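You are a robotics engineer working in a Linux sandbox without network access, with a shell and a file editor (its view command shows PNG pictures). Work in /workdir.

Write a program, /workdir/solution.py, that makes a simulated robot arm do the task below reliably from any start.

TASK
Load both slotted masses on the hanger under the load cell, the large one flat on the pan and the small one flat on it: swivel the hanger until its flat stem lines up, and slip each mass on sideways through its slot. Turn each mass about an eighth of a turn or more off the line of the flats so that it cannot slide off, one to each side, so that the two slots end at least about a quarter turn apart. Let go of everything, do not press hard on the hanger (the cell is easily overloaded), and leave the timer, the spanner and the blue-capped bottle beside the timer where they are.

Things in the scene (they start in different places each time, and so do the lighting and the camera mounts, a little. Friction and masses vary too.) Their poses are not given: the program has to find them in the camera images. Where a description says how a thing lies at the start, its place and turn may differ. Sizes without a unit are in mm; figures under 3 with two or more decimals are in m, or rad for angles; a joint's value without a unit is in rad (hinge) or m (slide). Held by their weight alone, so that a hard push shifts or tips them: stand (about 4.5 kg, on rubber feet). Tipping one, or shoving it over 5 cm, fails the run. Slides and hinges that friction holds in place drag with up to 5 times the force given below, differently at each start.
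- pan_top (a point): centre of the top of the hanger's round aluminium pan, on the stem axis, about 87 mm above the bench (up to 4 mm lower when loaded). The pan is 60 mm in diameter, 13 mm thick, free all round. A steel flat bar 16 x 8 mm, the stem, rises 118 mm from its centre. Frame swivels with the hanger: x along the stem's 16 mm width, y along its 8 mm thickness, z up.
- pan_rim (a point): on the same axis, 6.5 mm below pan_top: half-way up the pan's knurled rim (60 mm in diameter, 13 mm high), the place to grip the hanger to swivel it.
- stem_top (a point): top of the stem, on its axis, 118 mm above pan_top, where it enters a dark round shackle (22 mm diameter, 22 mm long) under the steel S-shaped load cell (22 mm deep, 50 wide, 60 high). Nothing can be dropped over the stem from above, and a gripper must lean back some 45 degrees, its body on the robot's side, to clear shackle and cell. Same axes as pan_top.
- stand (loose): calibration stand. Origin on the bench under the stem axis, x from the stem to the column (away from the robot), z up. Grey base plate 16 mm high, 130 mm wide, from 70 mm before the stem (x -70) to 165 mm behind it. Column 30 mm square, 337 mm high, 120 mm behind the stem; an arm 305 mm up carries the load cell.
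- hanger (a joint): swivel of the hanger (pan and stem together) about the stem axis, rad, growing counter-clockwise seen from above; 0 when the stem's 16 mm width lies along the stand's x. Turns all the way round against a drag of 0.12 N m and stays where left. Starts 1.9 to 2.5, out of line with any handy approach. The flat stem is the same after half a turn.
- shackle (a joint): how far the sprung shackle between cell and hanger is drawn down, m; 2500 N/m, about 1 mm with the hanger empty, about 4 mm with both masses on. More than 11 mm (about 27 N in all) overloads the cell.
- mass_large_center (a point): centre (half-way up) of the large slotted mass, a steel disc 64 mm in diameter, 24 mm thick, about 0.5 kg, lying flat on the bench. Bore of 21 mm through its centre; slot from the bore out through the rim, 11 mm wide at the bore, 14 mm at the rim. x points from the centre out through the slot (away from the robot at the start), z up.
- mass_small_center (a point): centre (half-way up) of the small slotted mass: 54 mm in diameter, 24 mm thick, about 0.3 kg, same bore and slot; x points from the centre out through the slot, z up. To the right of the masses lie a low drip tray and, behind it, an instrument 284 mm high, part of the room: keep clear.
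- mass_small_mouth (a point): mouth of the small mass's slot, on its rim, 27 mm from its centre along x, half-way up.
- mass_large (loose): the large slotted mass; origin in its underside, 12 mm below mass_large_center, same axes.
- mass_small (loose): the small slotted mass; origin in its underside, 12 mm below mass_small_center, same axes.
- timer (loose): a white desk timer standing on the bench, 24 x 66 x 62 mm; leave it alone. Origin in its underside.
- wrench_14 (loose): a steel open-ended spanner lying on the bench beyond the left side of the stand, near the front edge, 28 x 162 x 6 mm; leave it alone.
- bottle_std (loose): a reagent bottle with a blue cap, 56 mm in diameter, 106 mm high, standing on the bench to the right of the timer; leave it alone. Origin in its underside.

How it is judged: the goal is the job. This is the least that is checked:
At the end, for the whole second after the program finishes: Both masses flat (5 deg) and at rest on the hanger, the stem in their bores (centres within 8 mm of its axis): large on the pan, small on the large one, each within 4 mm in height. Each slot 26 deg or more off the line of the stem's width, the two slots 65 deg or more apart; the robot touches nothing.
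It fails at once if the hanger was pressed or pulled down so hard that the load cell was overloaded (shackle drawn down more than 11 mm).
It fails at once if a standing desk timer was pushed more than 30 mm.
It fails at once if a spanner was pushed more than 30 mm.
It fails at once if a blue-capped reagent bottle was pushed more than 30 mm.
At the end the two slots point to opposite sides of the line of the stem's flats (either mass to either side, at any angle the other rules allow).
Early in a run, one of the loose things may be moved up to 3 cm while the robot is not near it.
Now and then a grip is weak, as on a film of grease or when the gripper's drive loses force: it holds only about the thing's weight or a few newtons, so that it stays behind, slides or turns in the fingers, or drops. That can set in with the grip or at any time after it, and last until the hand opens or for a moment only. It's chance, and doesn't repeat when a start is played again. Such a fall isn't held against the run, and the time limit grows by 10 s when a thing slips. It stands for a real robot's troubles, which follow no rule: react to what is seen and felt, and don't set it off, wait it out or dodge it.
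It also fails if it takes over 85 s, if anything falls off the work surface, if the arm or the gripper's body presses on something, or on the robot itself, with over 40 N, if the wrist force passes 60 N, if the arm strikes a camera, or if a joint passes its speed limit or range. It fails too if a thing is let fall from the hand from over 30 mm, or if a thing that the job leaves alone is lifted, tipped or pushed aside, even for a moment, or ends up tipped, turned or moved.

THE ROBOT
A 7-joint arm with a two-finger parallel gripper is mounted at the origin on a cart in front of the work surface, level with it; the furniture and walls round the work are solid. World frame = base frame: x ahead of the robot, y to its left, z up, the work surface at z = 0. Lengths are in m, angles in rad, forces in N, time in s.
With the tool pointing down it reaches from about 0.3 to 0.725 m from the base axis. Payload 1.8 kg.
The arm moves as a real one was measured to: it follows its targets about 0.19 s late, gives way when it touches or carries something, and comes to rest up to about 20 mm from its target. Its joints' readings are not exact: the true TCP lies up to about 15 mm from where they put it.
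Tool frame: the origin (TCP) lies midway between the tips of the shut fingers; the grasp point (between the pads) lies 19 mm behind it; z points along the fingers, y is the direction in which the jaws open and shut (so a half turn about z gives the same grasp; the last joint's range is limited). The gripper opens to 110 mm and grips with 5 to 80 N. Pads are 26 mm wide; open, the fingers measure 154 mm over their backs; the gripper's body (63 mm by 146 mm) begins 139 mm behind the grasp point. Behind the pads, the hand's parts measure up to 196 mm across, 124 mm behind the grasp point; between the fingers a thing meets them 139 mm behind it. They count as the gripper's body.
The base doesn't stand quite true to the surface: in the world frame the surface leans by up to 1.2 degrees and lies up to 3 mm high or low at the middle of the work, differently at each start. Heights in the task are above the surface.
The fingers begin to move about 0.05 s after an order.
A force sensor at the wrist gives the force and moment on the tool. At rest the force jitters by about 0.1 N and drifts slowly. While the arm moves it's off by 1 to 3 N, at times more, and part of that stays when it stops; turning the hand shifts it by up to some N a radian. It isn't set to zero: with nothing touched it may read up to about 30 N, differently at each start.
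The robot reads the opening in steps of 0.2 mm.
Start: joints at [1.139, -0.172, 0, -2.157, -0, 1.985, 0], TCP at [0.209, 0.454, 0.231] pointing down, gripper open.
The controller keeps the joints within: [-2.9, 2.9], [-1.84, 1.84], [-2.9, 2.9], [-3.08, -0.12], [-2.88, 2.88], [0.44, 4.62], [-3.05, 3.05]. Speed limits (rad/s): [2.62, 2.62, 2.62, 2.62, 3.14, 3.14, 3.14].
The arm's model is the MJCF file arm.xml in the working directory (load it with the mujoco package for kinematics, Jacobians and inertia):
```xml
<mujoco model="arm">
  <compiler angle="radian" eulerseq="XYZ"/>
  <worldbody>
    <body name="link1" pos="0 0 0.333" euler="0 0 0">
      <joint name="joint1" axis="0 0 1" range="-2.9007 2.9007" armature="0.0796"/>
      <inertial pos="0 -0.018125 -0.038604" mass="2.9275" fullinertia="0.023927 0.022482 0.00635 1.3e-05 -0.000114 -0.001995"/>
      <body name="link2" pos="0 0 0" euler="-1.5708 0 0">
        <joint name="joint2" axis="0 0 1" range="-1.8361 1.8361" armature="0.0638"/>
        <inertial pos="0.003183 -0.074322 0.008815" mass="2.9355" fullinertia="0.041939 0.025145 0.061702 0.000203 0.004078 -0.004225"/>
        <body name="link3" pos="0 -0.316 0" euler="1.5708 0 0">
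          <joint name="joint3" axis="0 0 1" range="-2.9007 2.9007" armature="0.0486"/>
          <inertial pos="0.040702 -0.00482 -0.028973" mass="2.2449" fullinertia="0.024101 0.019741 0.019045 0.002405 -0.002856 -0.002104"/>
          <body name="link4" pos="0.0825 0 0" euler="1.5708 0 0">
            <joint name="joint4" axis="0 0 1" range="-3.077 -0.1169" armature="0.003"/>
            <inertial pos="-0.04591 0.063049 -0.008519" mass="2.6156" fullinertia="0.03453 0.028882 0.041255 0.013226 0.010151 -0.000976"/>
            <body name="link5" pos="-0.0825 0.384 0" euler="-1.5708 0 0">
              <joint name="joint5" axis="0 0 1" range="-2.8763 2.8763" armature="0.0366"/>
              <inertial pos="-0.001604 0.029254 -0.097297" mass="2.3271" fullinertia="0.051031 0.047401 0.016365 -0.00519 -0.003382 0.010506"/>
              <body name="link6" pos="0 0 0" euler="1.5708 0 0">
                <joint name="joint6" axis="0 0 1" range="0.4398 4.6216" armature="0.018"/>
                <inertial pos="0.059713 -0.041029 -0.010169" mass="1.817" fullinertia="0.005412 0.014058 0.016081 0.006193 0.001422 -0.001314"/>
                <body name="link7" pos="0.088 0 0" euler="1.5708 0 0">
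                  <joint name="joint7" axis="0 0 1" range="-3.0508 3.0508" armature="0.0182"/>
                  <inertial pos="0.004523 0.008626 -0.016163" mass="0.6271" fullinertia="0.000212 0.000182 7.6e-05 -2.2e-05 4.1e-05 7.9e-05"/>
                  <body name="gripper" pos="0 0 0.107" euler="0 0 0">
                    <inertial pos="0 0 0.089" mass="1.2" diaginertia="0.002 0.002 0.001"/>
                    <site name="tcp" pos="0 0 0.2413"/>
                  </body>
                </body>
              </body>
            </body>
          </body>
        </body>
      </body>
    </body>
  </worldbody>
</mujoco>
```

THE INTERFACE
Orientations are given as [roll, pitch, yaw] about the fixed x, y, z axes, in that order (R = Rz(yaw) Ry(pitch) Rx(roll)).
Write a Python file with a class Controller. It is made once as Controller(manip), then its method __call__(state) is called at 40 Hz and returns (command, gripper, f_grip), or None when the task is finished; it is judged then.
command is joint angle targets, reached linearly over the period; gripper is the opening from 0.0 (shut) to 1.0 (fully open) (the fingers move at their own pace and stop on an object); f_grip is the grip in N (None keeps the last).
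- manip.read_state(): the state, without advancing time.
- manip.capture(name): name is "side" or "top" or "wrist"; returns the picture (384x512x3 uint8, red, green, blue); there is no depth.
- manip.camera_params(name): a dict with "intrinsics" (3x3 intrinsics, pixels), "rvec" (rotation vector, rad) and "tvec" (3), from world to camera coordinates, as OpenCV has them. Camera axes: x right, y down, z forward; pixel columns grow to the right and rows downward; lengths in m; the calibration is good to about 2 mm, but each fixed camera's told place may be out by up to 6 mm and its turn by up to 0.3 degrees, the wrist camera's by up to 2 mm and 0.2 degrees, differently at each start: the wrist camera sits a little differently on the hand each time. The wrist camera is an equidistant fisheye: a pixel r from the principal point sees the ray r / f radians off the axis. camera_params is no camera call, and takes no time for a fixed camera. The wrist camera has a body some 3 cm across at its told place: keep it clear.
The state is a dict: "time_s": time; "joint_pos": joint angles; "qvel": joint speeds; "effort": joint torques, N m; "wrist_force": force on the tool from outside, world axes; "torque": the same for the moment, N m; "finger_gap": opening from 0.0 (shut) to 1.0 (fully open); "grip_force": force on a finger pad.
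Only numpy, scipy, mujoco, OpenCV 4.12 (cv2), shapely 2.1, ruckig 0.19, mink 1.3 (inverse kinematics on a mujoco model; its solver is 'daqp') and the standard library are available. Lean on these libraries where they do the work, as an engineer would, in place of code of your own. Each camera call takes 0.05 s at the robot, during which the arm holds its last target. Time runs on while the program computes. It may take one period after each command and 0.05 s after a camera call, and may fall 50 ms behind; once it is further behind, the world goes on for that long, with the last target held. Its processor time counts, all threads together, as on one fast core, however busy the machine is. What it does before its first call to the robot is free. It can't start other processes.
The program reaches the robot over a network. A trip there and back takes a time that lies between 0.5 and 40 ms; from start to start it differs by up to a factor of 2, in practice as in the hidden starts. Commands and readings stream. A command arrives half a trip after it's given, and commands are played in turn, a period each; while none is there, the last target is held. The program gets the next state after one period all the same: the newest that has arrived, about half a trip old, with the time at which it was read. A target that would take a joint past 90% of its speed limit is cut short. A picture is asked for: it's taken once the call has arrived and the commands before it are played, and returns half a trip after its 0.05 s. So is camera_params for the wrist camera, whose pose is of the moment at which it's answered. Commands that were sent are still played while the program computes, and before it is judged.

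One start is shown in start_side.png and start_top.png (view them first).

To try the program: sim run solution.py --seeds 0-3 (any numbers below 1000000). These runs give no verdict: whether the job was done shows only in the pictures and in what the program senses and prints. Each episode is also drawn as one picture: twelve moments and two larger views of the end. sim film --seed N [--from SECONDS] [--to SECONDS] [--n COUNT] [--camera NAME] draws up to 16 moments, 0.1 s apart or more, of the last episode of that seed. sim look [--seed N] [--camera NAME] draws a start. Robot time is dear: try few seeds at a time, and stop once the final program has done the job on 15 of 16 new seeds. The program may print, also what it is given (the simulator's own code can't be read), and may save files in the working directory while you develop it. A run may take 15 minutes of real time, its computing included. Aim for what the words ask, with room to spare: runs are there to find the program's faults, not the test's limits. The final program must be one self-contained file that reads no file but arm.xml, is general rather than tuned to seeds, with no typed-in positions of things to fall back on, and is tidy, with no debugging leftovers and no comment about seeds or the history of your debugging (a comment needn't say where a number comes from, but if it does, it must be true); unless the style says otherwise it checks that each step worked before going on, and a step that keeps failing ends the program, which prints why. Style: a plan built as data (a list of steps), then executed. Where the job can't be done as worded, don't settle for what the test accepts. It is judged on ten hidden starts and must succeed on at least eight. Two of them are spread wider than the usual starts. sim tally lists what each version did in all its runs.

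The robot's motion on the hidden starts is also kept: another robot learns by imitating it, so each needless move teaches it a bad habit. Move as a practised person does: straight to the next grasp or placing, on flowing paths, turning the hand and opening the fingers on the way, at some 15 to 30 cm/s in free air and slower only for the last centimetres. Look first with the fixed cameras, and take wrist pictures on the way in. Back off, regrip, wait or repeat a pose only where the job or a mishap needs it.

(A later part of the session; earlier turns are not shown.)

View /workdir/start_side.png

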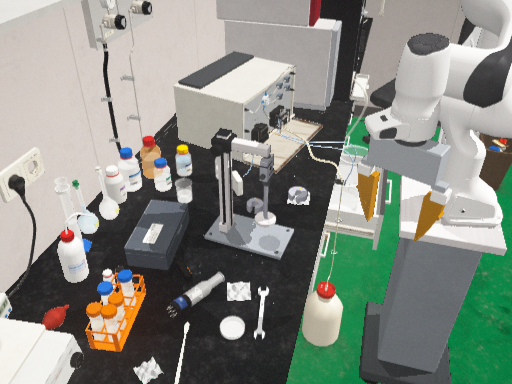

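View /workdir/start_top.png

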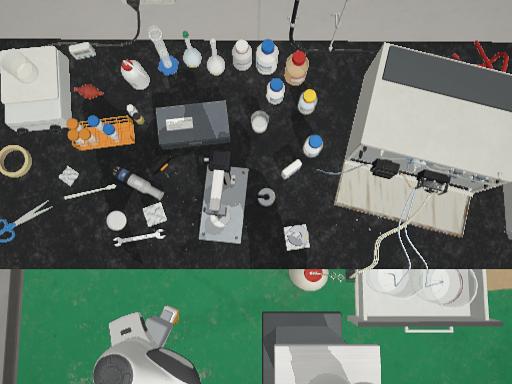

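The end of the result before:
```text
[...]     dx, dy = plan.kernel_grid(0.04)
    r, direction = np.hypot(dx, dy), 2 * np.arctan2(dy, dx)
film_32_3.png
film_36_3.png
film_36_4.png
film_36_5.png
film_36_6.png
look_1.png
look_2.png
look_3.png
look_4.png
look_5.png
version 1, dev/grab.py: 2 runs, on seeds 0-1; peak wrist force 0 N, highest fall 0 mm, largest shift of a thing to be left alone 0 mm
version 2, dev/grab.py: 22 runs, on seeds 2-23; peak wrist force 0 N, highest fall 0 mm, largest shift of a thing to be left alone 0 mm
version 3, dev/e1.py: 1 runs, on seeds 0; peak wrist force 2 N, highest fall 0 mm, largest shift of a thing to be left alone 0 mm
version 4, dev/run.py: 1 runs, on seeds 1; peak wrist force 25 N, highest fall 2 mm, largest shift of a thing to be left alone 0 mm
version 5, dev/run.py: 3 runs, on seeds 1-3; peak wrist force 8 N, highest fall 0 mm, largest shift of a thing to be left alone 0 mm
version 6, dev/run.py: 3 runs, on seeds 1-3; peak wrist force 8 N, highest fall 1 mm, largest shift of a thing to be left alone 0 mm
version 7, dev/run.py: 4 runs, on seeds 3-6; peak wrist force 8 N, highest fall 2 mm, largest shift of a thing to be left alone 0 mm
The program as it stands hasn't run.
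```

```bash
cd /workdir; sed -n 520,1100p solution.py
```

```bash
cd /workdir; sed -n 1100,1650p solution.py
```

```bash
cd /workdir; cat dev/dbg.py dev/an.py dev/ed.py
```

View /workdir/pics/film_36_5.png

```text
    r, direction = np.hypot(dx, dy), 2 * np.arctan2(dy, dx)

    def circle(radius):
        ring = np.exp(-((r - radius) / 0.002) ** 2)
        ring /= ring.sum()
        return (cv2.filter2D((gx ** 2 - gy ** 2) / energy, -1, ring * np.cos(direction))
                + cv2.filter2D(2 * gx * gy / energy, -1, ring * np.sin(direction)))

    # The yellow dot helps where the mass lies on something light.
    yellow = yellowness(view.image)
    yellow = np.clip((yellow - cv2.blur(yellow, (7, 7))) / 0.17, 0, 1)
    grey = (plan.white > 0.7 * plan.rgb.max(2)) & (plan.white > plan.bench + 15)
    grey = grey.astype(np.float32)
    bore, found = circle(BORE_RADIUS), []
    for name in names:
        edges, radius = mass_edges(name), RADIUS[name]
        face = ((r > BORE_RADIUS) & (r < radius)).astype(np.float32)
        steel = cv2.filter2D(grey, -1, face / face.sum()) > 0.7
        match = (circle(radius) + 0.5 * bore) * steel * plan.in_reach
        peaks = np.argwhere((match == cv2.dilate(match, np.ones((9, 9)))) & (match > 0.2))
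        for peak in sorted(map(tuple, peaks), key=lambda p: -match[p])[:8]:
            pose = np.r_[plan.points[peak][:2], 0, 0, 0, 0]
            if any(solid.distance(pose[:3] + UP * MASS_HEIGHT) < 0.02 for solid in ignore):
                continue
            turns = np.arange(-np.pi, np.pi, 5 * DEG)
            slot = selected(edges, edges.part == "slot")
            spun = np.array([turn(t).T for t in turns])
            points = pose[:3] + slot.points @ spun
            dots = pose[:3] + UP * MASS_HEIGHT - heading(turns) * dot_radius(name)
            dot = sample(yellow, view.project(dots))
            slots = view.scores(points, view.normals(points, slot.tangents @ spun), slot.polarity)
            best = np.argmax(slots + dot)
            pose[3] = turns[best]
            pose = fit_edges(view, lambda _: edges, pose, pose,
                             [0.003, 0.003, 1e-4, 0.05, 1e-4, 1e-4], (2, 1.5)).pose
            found.append((match[peak] + 0.5 * slots[best] + 0.5 * dot[best], name, pose))
    masses = {}
    for score, name, pose in sorted(found, key=lambda f: -f[0]):
        taken = any(np.linalg.norm(pose[:2] - other[:2]) < 0.04 for other in masses.values())
        if score > 0.95 and name not in masses and not taken:
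            masses[name] = pose
    return masses


def solid_on(footprint, height, margin=0.0):
    a, b, c = np.array(shapely.oriented_envelope(footprint).exterior.coords[:3])
    half = np.linalg.norm(b - a) / 2, np.linalg.norm(c - b) / 2, height / 2
    return Solid(np.r_[(a + c) / 2, height / 2], half, np.arctan2(*(b - a)[::-1]), margin)


def find_bottles(view):
    plan = PlanView(view, BOTTLE_TOP)
    red, green, blue = np.moveaxis(plan.rgb, 2, 0)
    return [cylinder(np.r_[hull.centroid.coords[0], 0], BOTTLE_RADIUS, BOTTLE_TOP)
            for _, hull in plan.blobs((blue > 1.6 * red + 15) & (blue > green), 0.018)]


def find_timers(view, ignore):
    """Whatever is white and of the timer's size, apart from the solids to ignore."""
    plan = PlanView(view, TIMER_TOP)
    solids = []
    for _, hull in plan.blobs(plan.white > plan.bench + 90, 0.015):
        solid = solid_on(hull, TIMER_TOP)
        short, long = sorted(solid.half[:2])
        apart = all(other.distance(solid.centre * (1, 1, 0)) > 0.01 for other in ignore)
        if 0.008 < short < 0.021 and 0.026 < long < 0.042 and apart:
            solids.append(solid)
    return solids


def find_instrument(view):
    """Its top is the largest plain, light face over the bench; fittings stand out of its front."""
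    plan = PlanView(view, INSTRUMENT_FACE)
    plain = np.hypot(*np.gradient(plan.white)) < 4
    faces = plan.blobs(plain & (plan.white > plan.bench + 70) & (plan.points[..., 0] > 0.45), 0.04)
    if not faces:
        return []
    body = solid_on(max(faces, key=lambda face: face[0])[1], INSTRUMENT_TOP, 0.005)
    front = min((heading(body.yaw + k * np.pi / 2) for k in range(4)), key=lambda side: side @ body.centre)
    across = np.abs(np.cross(UP, front) @ turn(body.yaw))
    return [body, Solid(body.centre + 0.05 * front - 0.04 * UP, body.half - 0.04 * (across + UP), body.yaw)]


def find_bare_spots(view):
    """Points of the bench, in easy reach, with room for a mass around them."""
    plan = PlanView(view, 0.0)
    dark = cv2.medianBlur((plan.rgb.max(2) < plan.bench + 50).astype(np.uint8), 5)
    room = cv2.distanceTransform(dark, cv2.DIST_L2, 3) * plan.STEP
    x, y = plan.points[..., 0], plan.points[..., 1]
    good = (room > 0.04) & (np.abs(np.hypot(x, y) - 0.56) < 0.08) & (np.abs(y) < 0.4 * x)
    return plan.points[::8, ::8][good[::8, ::8]]


# ---------------------------------------------------------------- the arm

EXPOSURE_AGE = 0.054  # of a picture, at the reading that follows it


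class Kinematics:
    """Forward and inverse kinematics.

    Leaning the hand outwards nearly straightens the wrist. Carrying the elbow out to the left
    keeps it clear of that singularity at every heading the job needs.
    """
    POSTURE = np.array([1.4, 0.65, -1.25, -2.3, 1.7, 2.1, -2.1])
    POSTURE_COST = np.array([1.0, 4.0, 2.0, 0.1, 0.5, 0.1, 1.0]) * 5e-4

    def __init__(self):
        self.model = mujoco.MjModel.from_xml_path("arm.xml")
        self.data = mujoco.MjData(self.model)
        self.configuration = mink.Configuration(self.model)
        self.hand_task = mink.FrameTask("tcp", "site", position_cost=1.0, orientation_cost=0.3)
        self.posture_task = mink.PostureTask(self.model, cost=self.POSTURE_COST)
        self.posture_task.set_target(self.POSTURE)
        self.limits = [mink.ConfigurationLimit(self.model, min_distance_from_limits=0.07)]

    def forward(self, q):
        self.data.qpos[:] = q
        mujoco.mj_kinematics(self.model, self.data)
        return self.data.site("tcp").xpos.copy(), self.data.site("tcp").xmat.reshape(3, 3).copy()

    def dynamics(self, q):
        """The Jacobians of flange and TCP, and the inertia matrix."""
        self.data.qpos[:] = q
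        mujoco.mj_forward(self.model, self.data)
        flange, tcp = np.zeros((6, 7)), np.zeros((6, 7))
        mujoco.mj_jacBody(self.model, self.data, flange[:3], flange[3:], self.model.body("gripper").id)
        mujoco.mj_jacSite(self.model, self.data, tcp[:3], tcp[3:], self.model.site("tcp").id)
        inertia = np.zeros((7, 7))
        for row, unit in zip(inertia, np.eye(7)):
            mujoco.mj_mulM(self.model, self.data, row, unit)
        return flange, tcp, inertia

    def inverse(self, pose, seed, iterations=3):
        self.configuration.update(seed)
        rotation = mink.SO3.from_matrix(hand_rotation(pose[3]))
        tcp = pose[:3] + turn(pose[3]) @ TCP_AHEAD
        self.hand_task.set_target(mink.SE3.from_rotation_and_translation(rotation, tcp))
        for _ in range(iterations):
            step = mink.solve_ik(self.configuration, [self.hand_task, self.posture_task], 1.0,
                                 "daqp", damping=1e-5, limits=self.limits)
            self.configuration.integrate_inplace(step / max(1.0, np.abs(step).max() / 0.3), 1.0)
        return self.configuration.q.copy()

    def pose(self, q):
        tcp, rotation = self.forward(q)
        yaw = np.arctan2(rotation[0, 1], -rotation[1, 1])
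        return np.r_[tcp - turn(yaw) @ TCP_AHEAD, yaw]

    def reach(self, pose):
        """Joint angles for a pose, followed from the posture so as to stay on its branch."""
        q = self.POSTURE
        for between in np.linspace(self.pose(q), pose, 20):
            q = self.inverse(between, q)
        return self.inverse(pose, q, 10)


def smooth_step(share):
    s = np.clip(share, 0.0, 1.0)
    return s ** 3 * (10 - 15 * s + 6 * s ** 2)


class Path:
    """A sum of minimum-jerk strokes; one that starts before the last has ended blends into it."""

    def __init__(self, start):
        self.time = 0.0
        self.stop_at(start)

    def stop_at(self, place):
        self.goal, self.strokes, self.end = np.array(place, float), [], self.time

    def move(self, goal, duration):
        self.strokes = [s for s in self.strokes if s[0] + s[1] > self.time]
        self.strokes.append((self.time, duration, goal - self.goal))
        self.goal, self.end = np.array(goal, float), max(self.end, self.time + duration)

    def at(self, ahead=0.0):
        return self.goal - sum(change * (1 - smooth_step((self.time + ahead - start) / duration))
                               for start, duration, change in self.strokes)


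class Servo:
    """Turns wanted joint angles into targets that make up for the arm's softness and friction.

    Gains, friction and delay are fitted to the arm's logged efforts and motion.
    """
    JOINT_STIFFNESS = np.diag([40.0, 30, 50, 25, 35, 25, 10])
    JOINT_DAMPING = np.diag([4.0, 6, 5, 5, 3, 2, 1])
    FLANGE_STIFFNESS = np.diag([400.0, 400, 400, 15, 15, 15])
    FLANGE_DAMPING = np.diag([37.0, 37, 37, 2, 2, 2])
    FRICTION = 0.85 * np.array([1.1, 0.75, 0.9, 1.05, 0.8, 0.8, 0.55])
    DELAY = 0.12
    GAIN, INTEGRAL_GAIN, CREEP_SPEED, CREEP_ERROR = 0.25, 1.5, 0.012, 0.003

    def __init__(self, kinematics, q, time):
        self.kinematics = kinematics
        self.history = deque([(time - PERIOD, q)], maxlen=20)
        self.velocity, self.acceleration, self.sliding, self.bias, self.error = np.zeros((5, 7))

    def target(self, wanted, dt, state, payload, in_contact):
        """In contact the position feedback fades out, so that the arm gives way."""
        velocity = (wanted - self.history[-1][1]) / dt
        self.acceleration += 0.7 * (np.clip((velocity - self.velocity) / dt, -6, 6) - self.acceleration)
        self.velocity = velocity
        self.history.append((max(state["time_s"], self.history[-1][0] + PERIOD), wanted))
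        times, angles = map(np.array, zip(*self.history))
        due = np.array([np.interp(state["time_s"] - self.DELAY, times, a) for a in angles.T])
        error = np.zeros(7) if in_contact else np.clip(due - state["joint_pos"], -0.05, 0.05)
        self.error += 0.6 * (error - self.error)

        flange, tcp, inertia = self.kinematics.dynamics(wanted)
        stiffness = self.JOINT_STIFFNESS + flange.T @ self.FLANGE_STIFFNESS @ flange
        damping = self.JOINT_DAMPING + flange.T @ self.FLANGE_DAMPING @ flange
        moving = np.clip(velocity / self.CREEP_SPEED, -1, 1)
        sliding = moving + (1 - np.abs(moving)) * np.clip(self.error / self.CREEP_ERROR, -1, 1)
        self.sliding += 0.5 * (sliding - self.sliding)
        calm = 1 / (1 + (np.abs(velocity).max() / 0.6) ** 2)
        self.bias += self.INTEGRAL_GAIN * calm * PERIOD * stiffness @ np.clip(self.error, -0.015, 0.015)
        self.bias = np.clip(self.bias, -2 * self.FRICTION, 2 * self.FRICTION)
        torque = (damping @ velocity + inertia @ self.acceleration + self.FRICTION * self.sliding
                  + self.bias + tcp[2] * payload)
        return wanted + self.GAIN * self.error + np.linalg.solve(stiffness, torque)


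Hand = namedtuple("Hand", "tcp rotation opening")


class Robot:
    """Streams the hand's path to the arm, and takes pictures."""

    def __init__(self, manip):
        self.manip, self.kinematics = manip, Kinematics()
        self.state = manip.read_state()
        self.q, self.last_time = self.state["joint_pos"], self.state["time_s"]
        self.servo = Servo(self.kinematics, self.q, self.last_time)
        self.path, self.first_move, self.pace = None, None, 1.0
        self.opening, self.payload, self.in_contact, self.lead = MAX_OPENING, 0.0, False, 0.0
        self.raw_force, self.force_zero = self.state["wrist_force"], self.state["wrist_force"]
        self.intrinsics, eye, rotation = self.camera("wrist")
        tcp, hand = self.kinematics.forward(self.q)
        self.mount = hand.T @ (eye - tcp), hand.T @ rotation

    def camera(self, name):
        params = self.manip.camera_params(name)
        rotation = cv2.Rodrigues(np.asarray(params["rvec"], float))[0].T
        return np.asarray(params["intrinsics"]), -rotation @ params["tvec"], rotation

    def sense(self, state):
        self.state = state
        self.raw_force = self.raw_force + 0.5 * (state["wrist_force"] - self.raw_force)

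    @property
    def force(self):
        return self.raw_force - self.force_zero

    @property
    def gap(self):
        return self.state["finger_gap"] * MAX_OPENING

    @property
    def remaining(self):
        """Time until the arm, which lags its path, has arrived."""
        return self.path.end + Servo.DELAY - self.path.time

    def tare(self):
        self.force_zero = self.raw_force

    def hand(self):
        return Hand(*self.kinematics.forward(self.state["joint_pos"]), self.gap)

    def pose(self):
        return self.kinematics.pose(self.state["joint_pos"])

    def set_out(self, pose, solids):
        """Leaves the start in joint space, as the elbow has to cross over to the left.

        The move is bowed so that the hand flies about straight, and clear of the solids.
        """
        start, end = self.q, self.kinematics.reach(pose)
        centres, radii = hand_spheres(self.opening)
        centres = (centres - TCP_AHEAD) @ hand_rotation(0.0)

        def joints(share, bow):
            return start + (end - start) * share + 4 * share * (1 - share) * (bow[:7] + (2 * share - 1) * bow[7:])

        def hand_points(qs):
            return np.array([tcp + centres @ rotation.T for tcp, rotation in map(self.kinematics.forward, qs)])

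        shares = np.linspace(0, 1, 13)[:, None]
        straight = np.linspace(*hand_points([start, end]), len(shares))

        def faults(bow):
            points = hand_points(joints(shares, bow))
            room = np.min([(solid.distance(points) - radii).min(1) for solid in solids], 0)
            return np.r_[(points - straight)[:, ::6].ravel(), 6 * shortfall(room, 0.055), 0.15 * bow]

        bow = least_squares(faults, np.zeros(14), ftol=0.01, max_nfev=25).x
        qs = joints(smooth_step(np.linspace(0, 1, 41))[:, None], bow)
        tcps = [self.kinematics.forward(q)[0] for q in qs]
        duration = 40 * max(np.abs(np.diff(qs, axis=0)).max() / 1.9,
                            np.linalg.norm(np.diff(tcps, axis=0), axis=1).max() / 0.4)
        self.q, self.path = end, Path(pose)
        self.path.move(pose, duration)
        self.first_move = lambda time: joints(smooth_step(time / duration), bow) - end

    def move(self, pose, duration=None):
        change = pose - self.path.goal
        if duration is None:
            duration = 0.3 + max(np.linalg.norm(change[:3]) / (1.25 * SPEED), abs(change[3]) / TURN_RATE)
        self.path.move(pose, duration)
        return duration

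    def halt(self):
        """Slows down along the path, and drops the rest of it."""
        for self.pace in np.linspace(0.8, 0.0, 6):
            yield
        self.path.stop_at(self.path.at())
        self.pace = 1.0

    def give_way(self):
        """Shifts the path with any force that is clearly more than the sensor's error."""
        size = np.linalg.norm(self.force)
        self.path.goal[:3] += 0.004 * PERIOD * self.force * max(size - 3.5, 0) / (size + 1e-9)

    def command(self):
        wanted, dt = self.q, PERIOD
        if self.path is not None:
            behind = self.state["time_s"] - self.last_time
            dt = min(behind, 0.12) if behind > 1.6 * PERIOD else PERIOD
            self.path.time += dt * self.pace
            self.q = self.kinematics.inverse(self.path.at(), self.q)
            wanted = self.q + self.first_move(self.path.time)
        self.last_time = self.state["time_s"]
        target = self.servo.target(wanted, dt, self.state, self.payload, self.in_contact)
        target, self.lead = target + self.lead * self.servo.velocity, 0.0
        low, high = self.kinematics.model.jnt_range.T
        return np.clip(target, low + 0.03, high - 0.03), self.opening / MAX_OPENING, GRIP_FORCE

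    def top_view(self):
        return View(self.manip.capture("top"), *self.camera("top"))

    def wrist_view(self):
        """The target is held during a picture, so the one before it is sent a little ahead."""
        self.lead = 0.03
        yield
        before, image = self.state, self.manip.capture("wrist")
        self.state = self.manip.read_state()
        times, angles, speeds = ([before[key], self.state[key]] for key in ("time_s", "joint_pos", "qvel"))
        q = CubicHermiteSpline(times, angles, speeds)(times[1] - EXPOSURE_AGE)
        hand = Hand(*self.kinematics.forward(q), self.gap)
        return View(image, self.intrinsics, hand.tcp + hand.rotation @ self.mount[0],
                    hand.rotation @ self.mount[1], hand)


# ---------------------------------------------------------------- choosing grips and routes

def hand_spheres(opening, held_radius=0.0):
    """Spheres covering hand, wrist and a held mass: centres for a hand pose of zero, and radii."""
    spheres = [(0.069, 0.023, -0.222, 0.025), (0, 0, -0.25, 0.05), (0, 0, -0.30, 0.05),
               (0, 0, -0.36, 0.06), (0, -0.088, -0.35, 0.07)]
    for side in (-1, 1):
        spheres += [(x, side * (opening / 2 + 0.004 + 0.07 * back), -back, 0.007 + 0.07 * back)
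                    for back in (0.005, 0.025, 0.05, 0.075, 0.10, 0.125) for x in (-0.006, 0.006)]
        spheres += [(0, side * (opening / 2 + 0.024), -0.148, 0.021), (0, side * 0.045, -0.19, 0.042)]
    spheres = np.array(spheres)
    centres, radii = spheres[:, :3] @ hand_rotation(0.0).T + TCP_AHEAD, spheres[:, 3]
    if held_radius:
        ring = heading(np.arange(8) * np.pi / 4) * (held_radius - MASS_HEIGHT / 2)
        centres, radii = np.r_[centres, ring], np.r_[radii, np.full(8, MASS_HEIGHT / 2)]
    return centres, radii


def clearance(poses, spheres, solids):
    """The least distance from the hand to the solids, for an array of hand poses."""
    centres, radii = spheres
    yaw = poses[..., 3:]
    points = (poses[..., None, :3] + heading(yaw) * centres[:, :1]
              + heading(yaw + np.pi / 2) * centres[:, 1:2] + UP * centres[:, 2:])
    least = np.full(poses.shape[:-1], 0.1)
    for solid in solids:
        least = np.minimum(least, (solid.distance(points) - radii).min(-1))
    return least


def shortfall(value, enough):
    return np.maximum(enough - value, 0)


def jaw_opening(radius):
    return 2 * (radius + FINGER_ROOM)


def grip_pose(place, yaw, above=0.0, back=0.0):
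    """The hand pose for gripping a mass in a given pose, or one on the way there."""
    centre = place[:3] + rotation_of(place)[:, 2] * MASS_HEIGHT / 2
    return np.r_[centre + above * UP - back * heading(yaw), yaw]


def grip_costs(name, place, yaws, solids):
    """How awkward it is to grip a mass at a place with the hand at each yaw; inf if it won't do."""
    poses = np.array([[grip_pose(place, yaw, *way) for way in ((0, 0), (0.035, 0), HOVER)] for yaw in yaws])
    room = clearance(poses, hand_spheres(jaw_opening(RADIUS[name])), solids).min(1)
    off_radial = yaws - np.arctan2(place[1], place[0])
    wrist = place[:3] - 0.24 * heading(yaws) + 0.088 * heading(yaws + np.pi / 2)
    wrist_reach = np.hypot(wrist[:, 0], wrist[:, 1])
    cost = ((shortfall(room, 0.03) / 0.015) ** 2 + (shortfall(wrist_reach, 0.30) / 0.05) ** 2
            + (shortfall(80 * DEG, off_radial) / (15 * DEG)) ** 2)
    possible = ((room > 0) & (off_radial > -10 * DEG) & (off_radial < 102 * DEG)
                & (wrist_reach > 0.215) & (wrist_reach < 0.68))
    return np.where(possible, cost, np.inf)


def yaw_range(stand):
    """The hand's headings at the hanger, between the wrist's singularity and the column."""
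    return 16 * DEG, min(stand[3] + 110 * DEG, 114 * DEG)


def loading_costs(stand, stem_yaw, skews, side):
    """How awkward it is to slip a mass on and twist it to one side, for each skew of the grip."""
    low, high = yaw_range(stand)
    ends = np.array([stem_yaw - skews, stem_yaw - skews + side * TWIST])
    margin = np.minimum(ends - low, high - ends).min(0)
    return (shortfall(margin, 14 * DEG) / (7 * DEG)) ** 2 + 0.5 * (skews / MAX_SKEW) ** 2


SKEWS = np.linspace(-MAX_SKEW, MAX_SKEW, 21)


def choose_stem_yaw(stand, costs_by_mass):
    """The stem's heading and the side for each mass that suit the grips best."""
    options = []
    for stem_yaw in np.arange(40, 111, 3) * DEG:
        for side in (-1, 1):
            sides, total = {"large": side, "small": -side}, ((stand[6] - stem_yaw) / (50 * DEG)) ** 2
            for name, costs in costs_by_mass.items():
                costs = costs if np.isfinite(costs).any() else 0.0  # it will be turned first
                total += np.min(costs + loading_costs(stand, stem_yaw, SKEWS, sides[name]))
            options.append((total, stem_yaw, sides))
    return min(options, key=lambda option: option[0])[1:]


def choose_route(start, goal, stand, spheres, solids):
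    """The poses of a short, clear route: the goal, after a via point if that is needed."""
    middle = (start + goal) / 2
    vias = [middle, middle + (0, 0, 0.04, 0)]
    vias += [np.r_[stand[:2] - radius * heading(bearing)[:2], middle[2:]]
             for radius in (0.11, 0.15) for bearing in np.arange(30, 121, 15) * DEG]
    vias, shares = np.array(vias), np.linspace(0.2, 1, 5)[:, None, None]
    poses = np.concatenate([start + shares * (vias - start), goal + shares * (vias - goal)])
    length = (np.linalg.norm((vias - start)[:, :3], axis=1) + np.linalg.norm((vias - goal)[:, :3], axis=1))
    cost = length + 8 * shortfall(clearance(poses, spheres, solids).min(0), 0.022)
    best = np.argmin(cost + 0.02 * (np.arange(len(vias)) > 0))
    return [vias[best], goal] if best else [goal]


# ---------------------------------------------------------------- the steps

class Job:
    """What is known of the scene, and the steps. A step yields once per control period."""

    def __init__(self, robot):
        self.robot = robot
        self.stand, self.stem_sigma = None, 0.5
        self.masses = {}        # poses of the masses, as last seen
        self.on_hanger = set()  # masses that rest on the hanger
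        self.seen_from_top = {}  # where the top camera saw masses that still lie there
        self.held, self.in_hand, self.as_gripped, self.gripped_gap = None, None, None, None
        self.top_offset = np.zeros(3)  # from the top camera's frame to that of the joint readings
        self.loose, self.instrument, self.bare_spots = [], [], None
        self.stem_goal, self.sides = None, None

    # -- what is where

    def solids(self, without=()):
        bystanders = [Solid(s.centre + self.top_offset, s.half, s.yaw, s.radius + KEEP_OFF)
                      for s in self.loose + self.instrument]
        masses = [mass_solid(n, p) for n, p in self.masses.items() if n != self.held and n not in without]
        return bystanders + masses + [s for n, s in stand_solids(self.stand).items() if n not in without]

    def sag(self):
        return sum(WEIGHT[name] for name in self.on_hanger) / SHACKLE_STIFFNESS

    def seat(self, name):
        """Where the underside of a mass belongs, at the hanger's present load."""
        height = PAN_TOP - self.sag() + (MASS_HEIGHT if name == "small" else 0.0)
        return self.stand[:3] + rotation_of(self.stand)[:, 2] * height

    def stem_line(self, near):
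        """The direction along the stem's width that is closest to a given one."""
        return near + wrap(self.stand[6] - near, np.pi)

    def held_pose(self, hand):
        position, rotation = self.in_hand
        return pose_of(hand.tcp + hand.rotation @ position, hand.rotation @ rotation)

    def skew(self):
        rotation = hand_rotation(0.0) @ self.in_hand[1]
        return np.arctan2(rotation[1, 0], rotation[0, 0])

    def pose_to_hold(self, place, slot_yaw):
        """The hand pose that brings the held mass to a place, its slot at slot_yaw."""
        yaw = slot_yaw - self.skew()
        return np.r_[place - hand_rotation(yaw) @ self.in_hand[0] - turn(yaw) @ TCP_AHEAD, yaw]

    def off_stem(self, name):
        """The stem's axis as seen from a mass's centre: along the slot, and across it."""
        pose = self.masses[name]
        return ((self.seat(name) - pose[:3]) @ turn(pose[3]))[:2]

    def twist_of(self, name):
        return wrap(self.masses[name][3] - self.stem_line(self.stem_goal)) * self.sides[name]

    # -- looking

    def see_stand(self, view, search=0.0, stem_range=0.0):
        near = [mass_solid(n, p) for n, p in self.masses.items()]
        stem_sigma = max(np.hypot(self.stem_sigma, 1 * DEG), stem_range)
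        spread, yaw_spread = (0.03, 0.1) if search else (0.004, 0.02)
        sigma = [spread, spread, min(spread, 0.01), yaw_spread, 0.01, 0.01, stem_sigma]
        fit = fit_stand(view, self.stand, sigma, near, self.sag(), search, stem_range)
        parts = [fit.support[part] for part in ("plate", "pan", "cell") if part in fit.support]
        if len(parts) < 2 or np.mean(parts) < 0.6 or (stem_range and fit.support.get("stem", 0) < 0.4):
            return False
        for name in self.on_hanger:
            self.masses[name][:3] += fit.pose[:3] - self.stand[:3]
        self.stand, self.stem_sigma = fit.pose, fit.sigma[6]
        return True

    def see_mass(self, view, name, prior, sigmas, search=0.0):
        """The pose of a mass, or None; `sigmas` are the prior's, for place, heading and tilt."""
        solids = stand_solids(self.stand)
        place, yaw, tilt = sigmas
        fit = fit_mass(view, name, prior, [place, place, min(place, 0.007), yaw, tilt, tilt],
                       [solids[part] for part in ("stem", "column", "pan")], search)
        support = {"rim": 0.0, "bore": 1.0, "slot": 1.0, **fit.support}
        if "dot" in support:
            return fit.pose if support["dot"] and support["rim"] > 0.45 else None
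        return fit.pose if support["rim"] > 0.6 and support["bore"] + support["slot"] > 0.9 else None

    def see_resting(self, view, name, search=0.0):
        prior = self.masses[name]
        sigmas = max(search, 0.003), 0.1, 0.02 if is_level(prior) else 0.15
        pose = self.see_mass(view, name, prior, sigmas, search)
        if pose is None and not search:
            return self.see_resting(view, name, 0.02)
        if pose is not None:
            self.masses[name] = pose
        return pose is not None

    def see_fallen(self, view, name, place, yaw):
        """The pose of a mass that lies somehow near a place, or None."""
        edges, found = mass_edges(name), []
        for prior in self.landings(place, yaw):
            pose = self.see_mass(view, name, prior, (0.046, 0.1, 0.02 if is_level(prior) else 0.15), 0.046)
            if pose is not None:
                found.append(pose)
        return best_pose(view, lambda _: edges, found)[0] if found else None

    def see_held(self, view):
        """Measures the mass in the fingers; returns whether it shows."""
        name, (tcp, rotation, _) = self.held, view.hand
        self.masses[name] = self.held_pose(view.hand)
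        pose = self.see_mass(view, name, self.masses[name], (0.0006, 0.015, 0.015))
        if pose is None:
            pose = self.see_mass(view, name, self.masses[name], (0.006, 0.3, 0.15), 0.014)
        if pose is not None:
            self.masses[name] = pose
            self.in_hand = rotation.T @ (pose[:3] - tcp), rotation.T @ rotation_of(pose)
        return pose is not None

    def look_at_work(self, search=0.0):
        """The held mass and the stand in one picture; returns whether the stand shows."""
        view = yield from self.robot.wrist_view()
        if not self.see_held(view):
            raise StepFailed(f"the {self.held} mass is not where it was gripped")
        slid = np.linalg.norm(self.in_hand[0] - self.as_gripped[0])
        turned = Rotation.from_matrix(self.in_hand[1] @ self.as_gripped[1].T).magnitude()
        if slid > 0.006 or turned > 7 * DEG:
            raise StepFailed(f"the {self.held} mass slipped {slid * 1e3:.0f} mm and {turned / DEG:.0f} degrees")
        return self.see_stand(view) or (search > 0 and self.see_stand(view, search))
```

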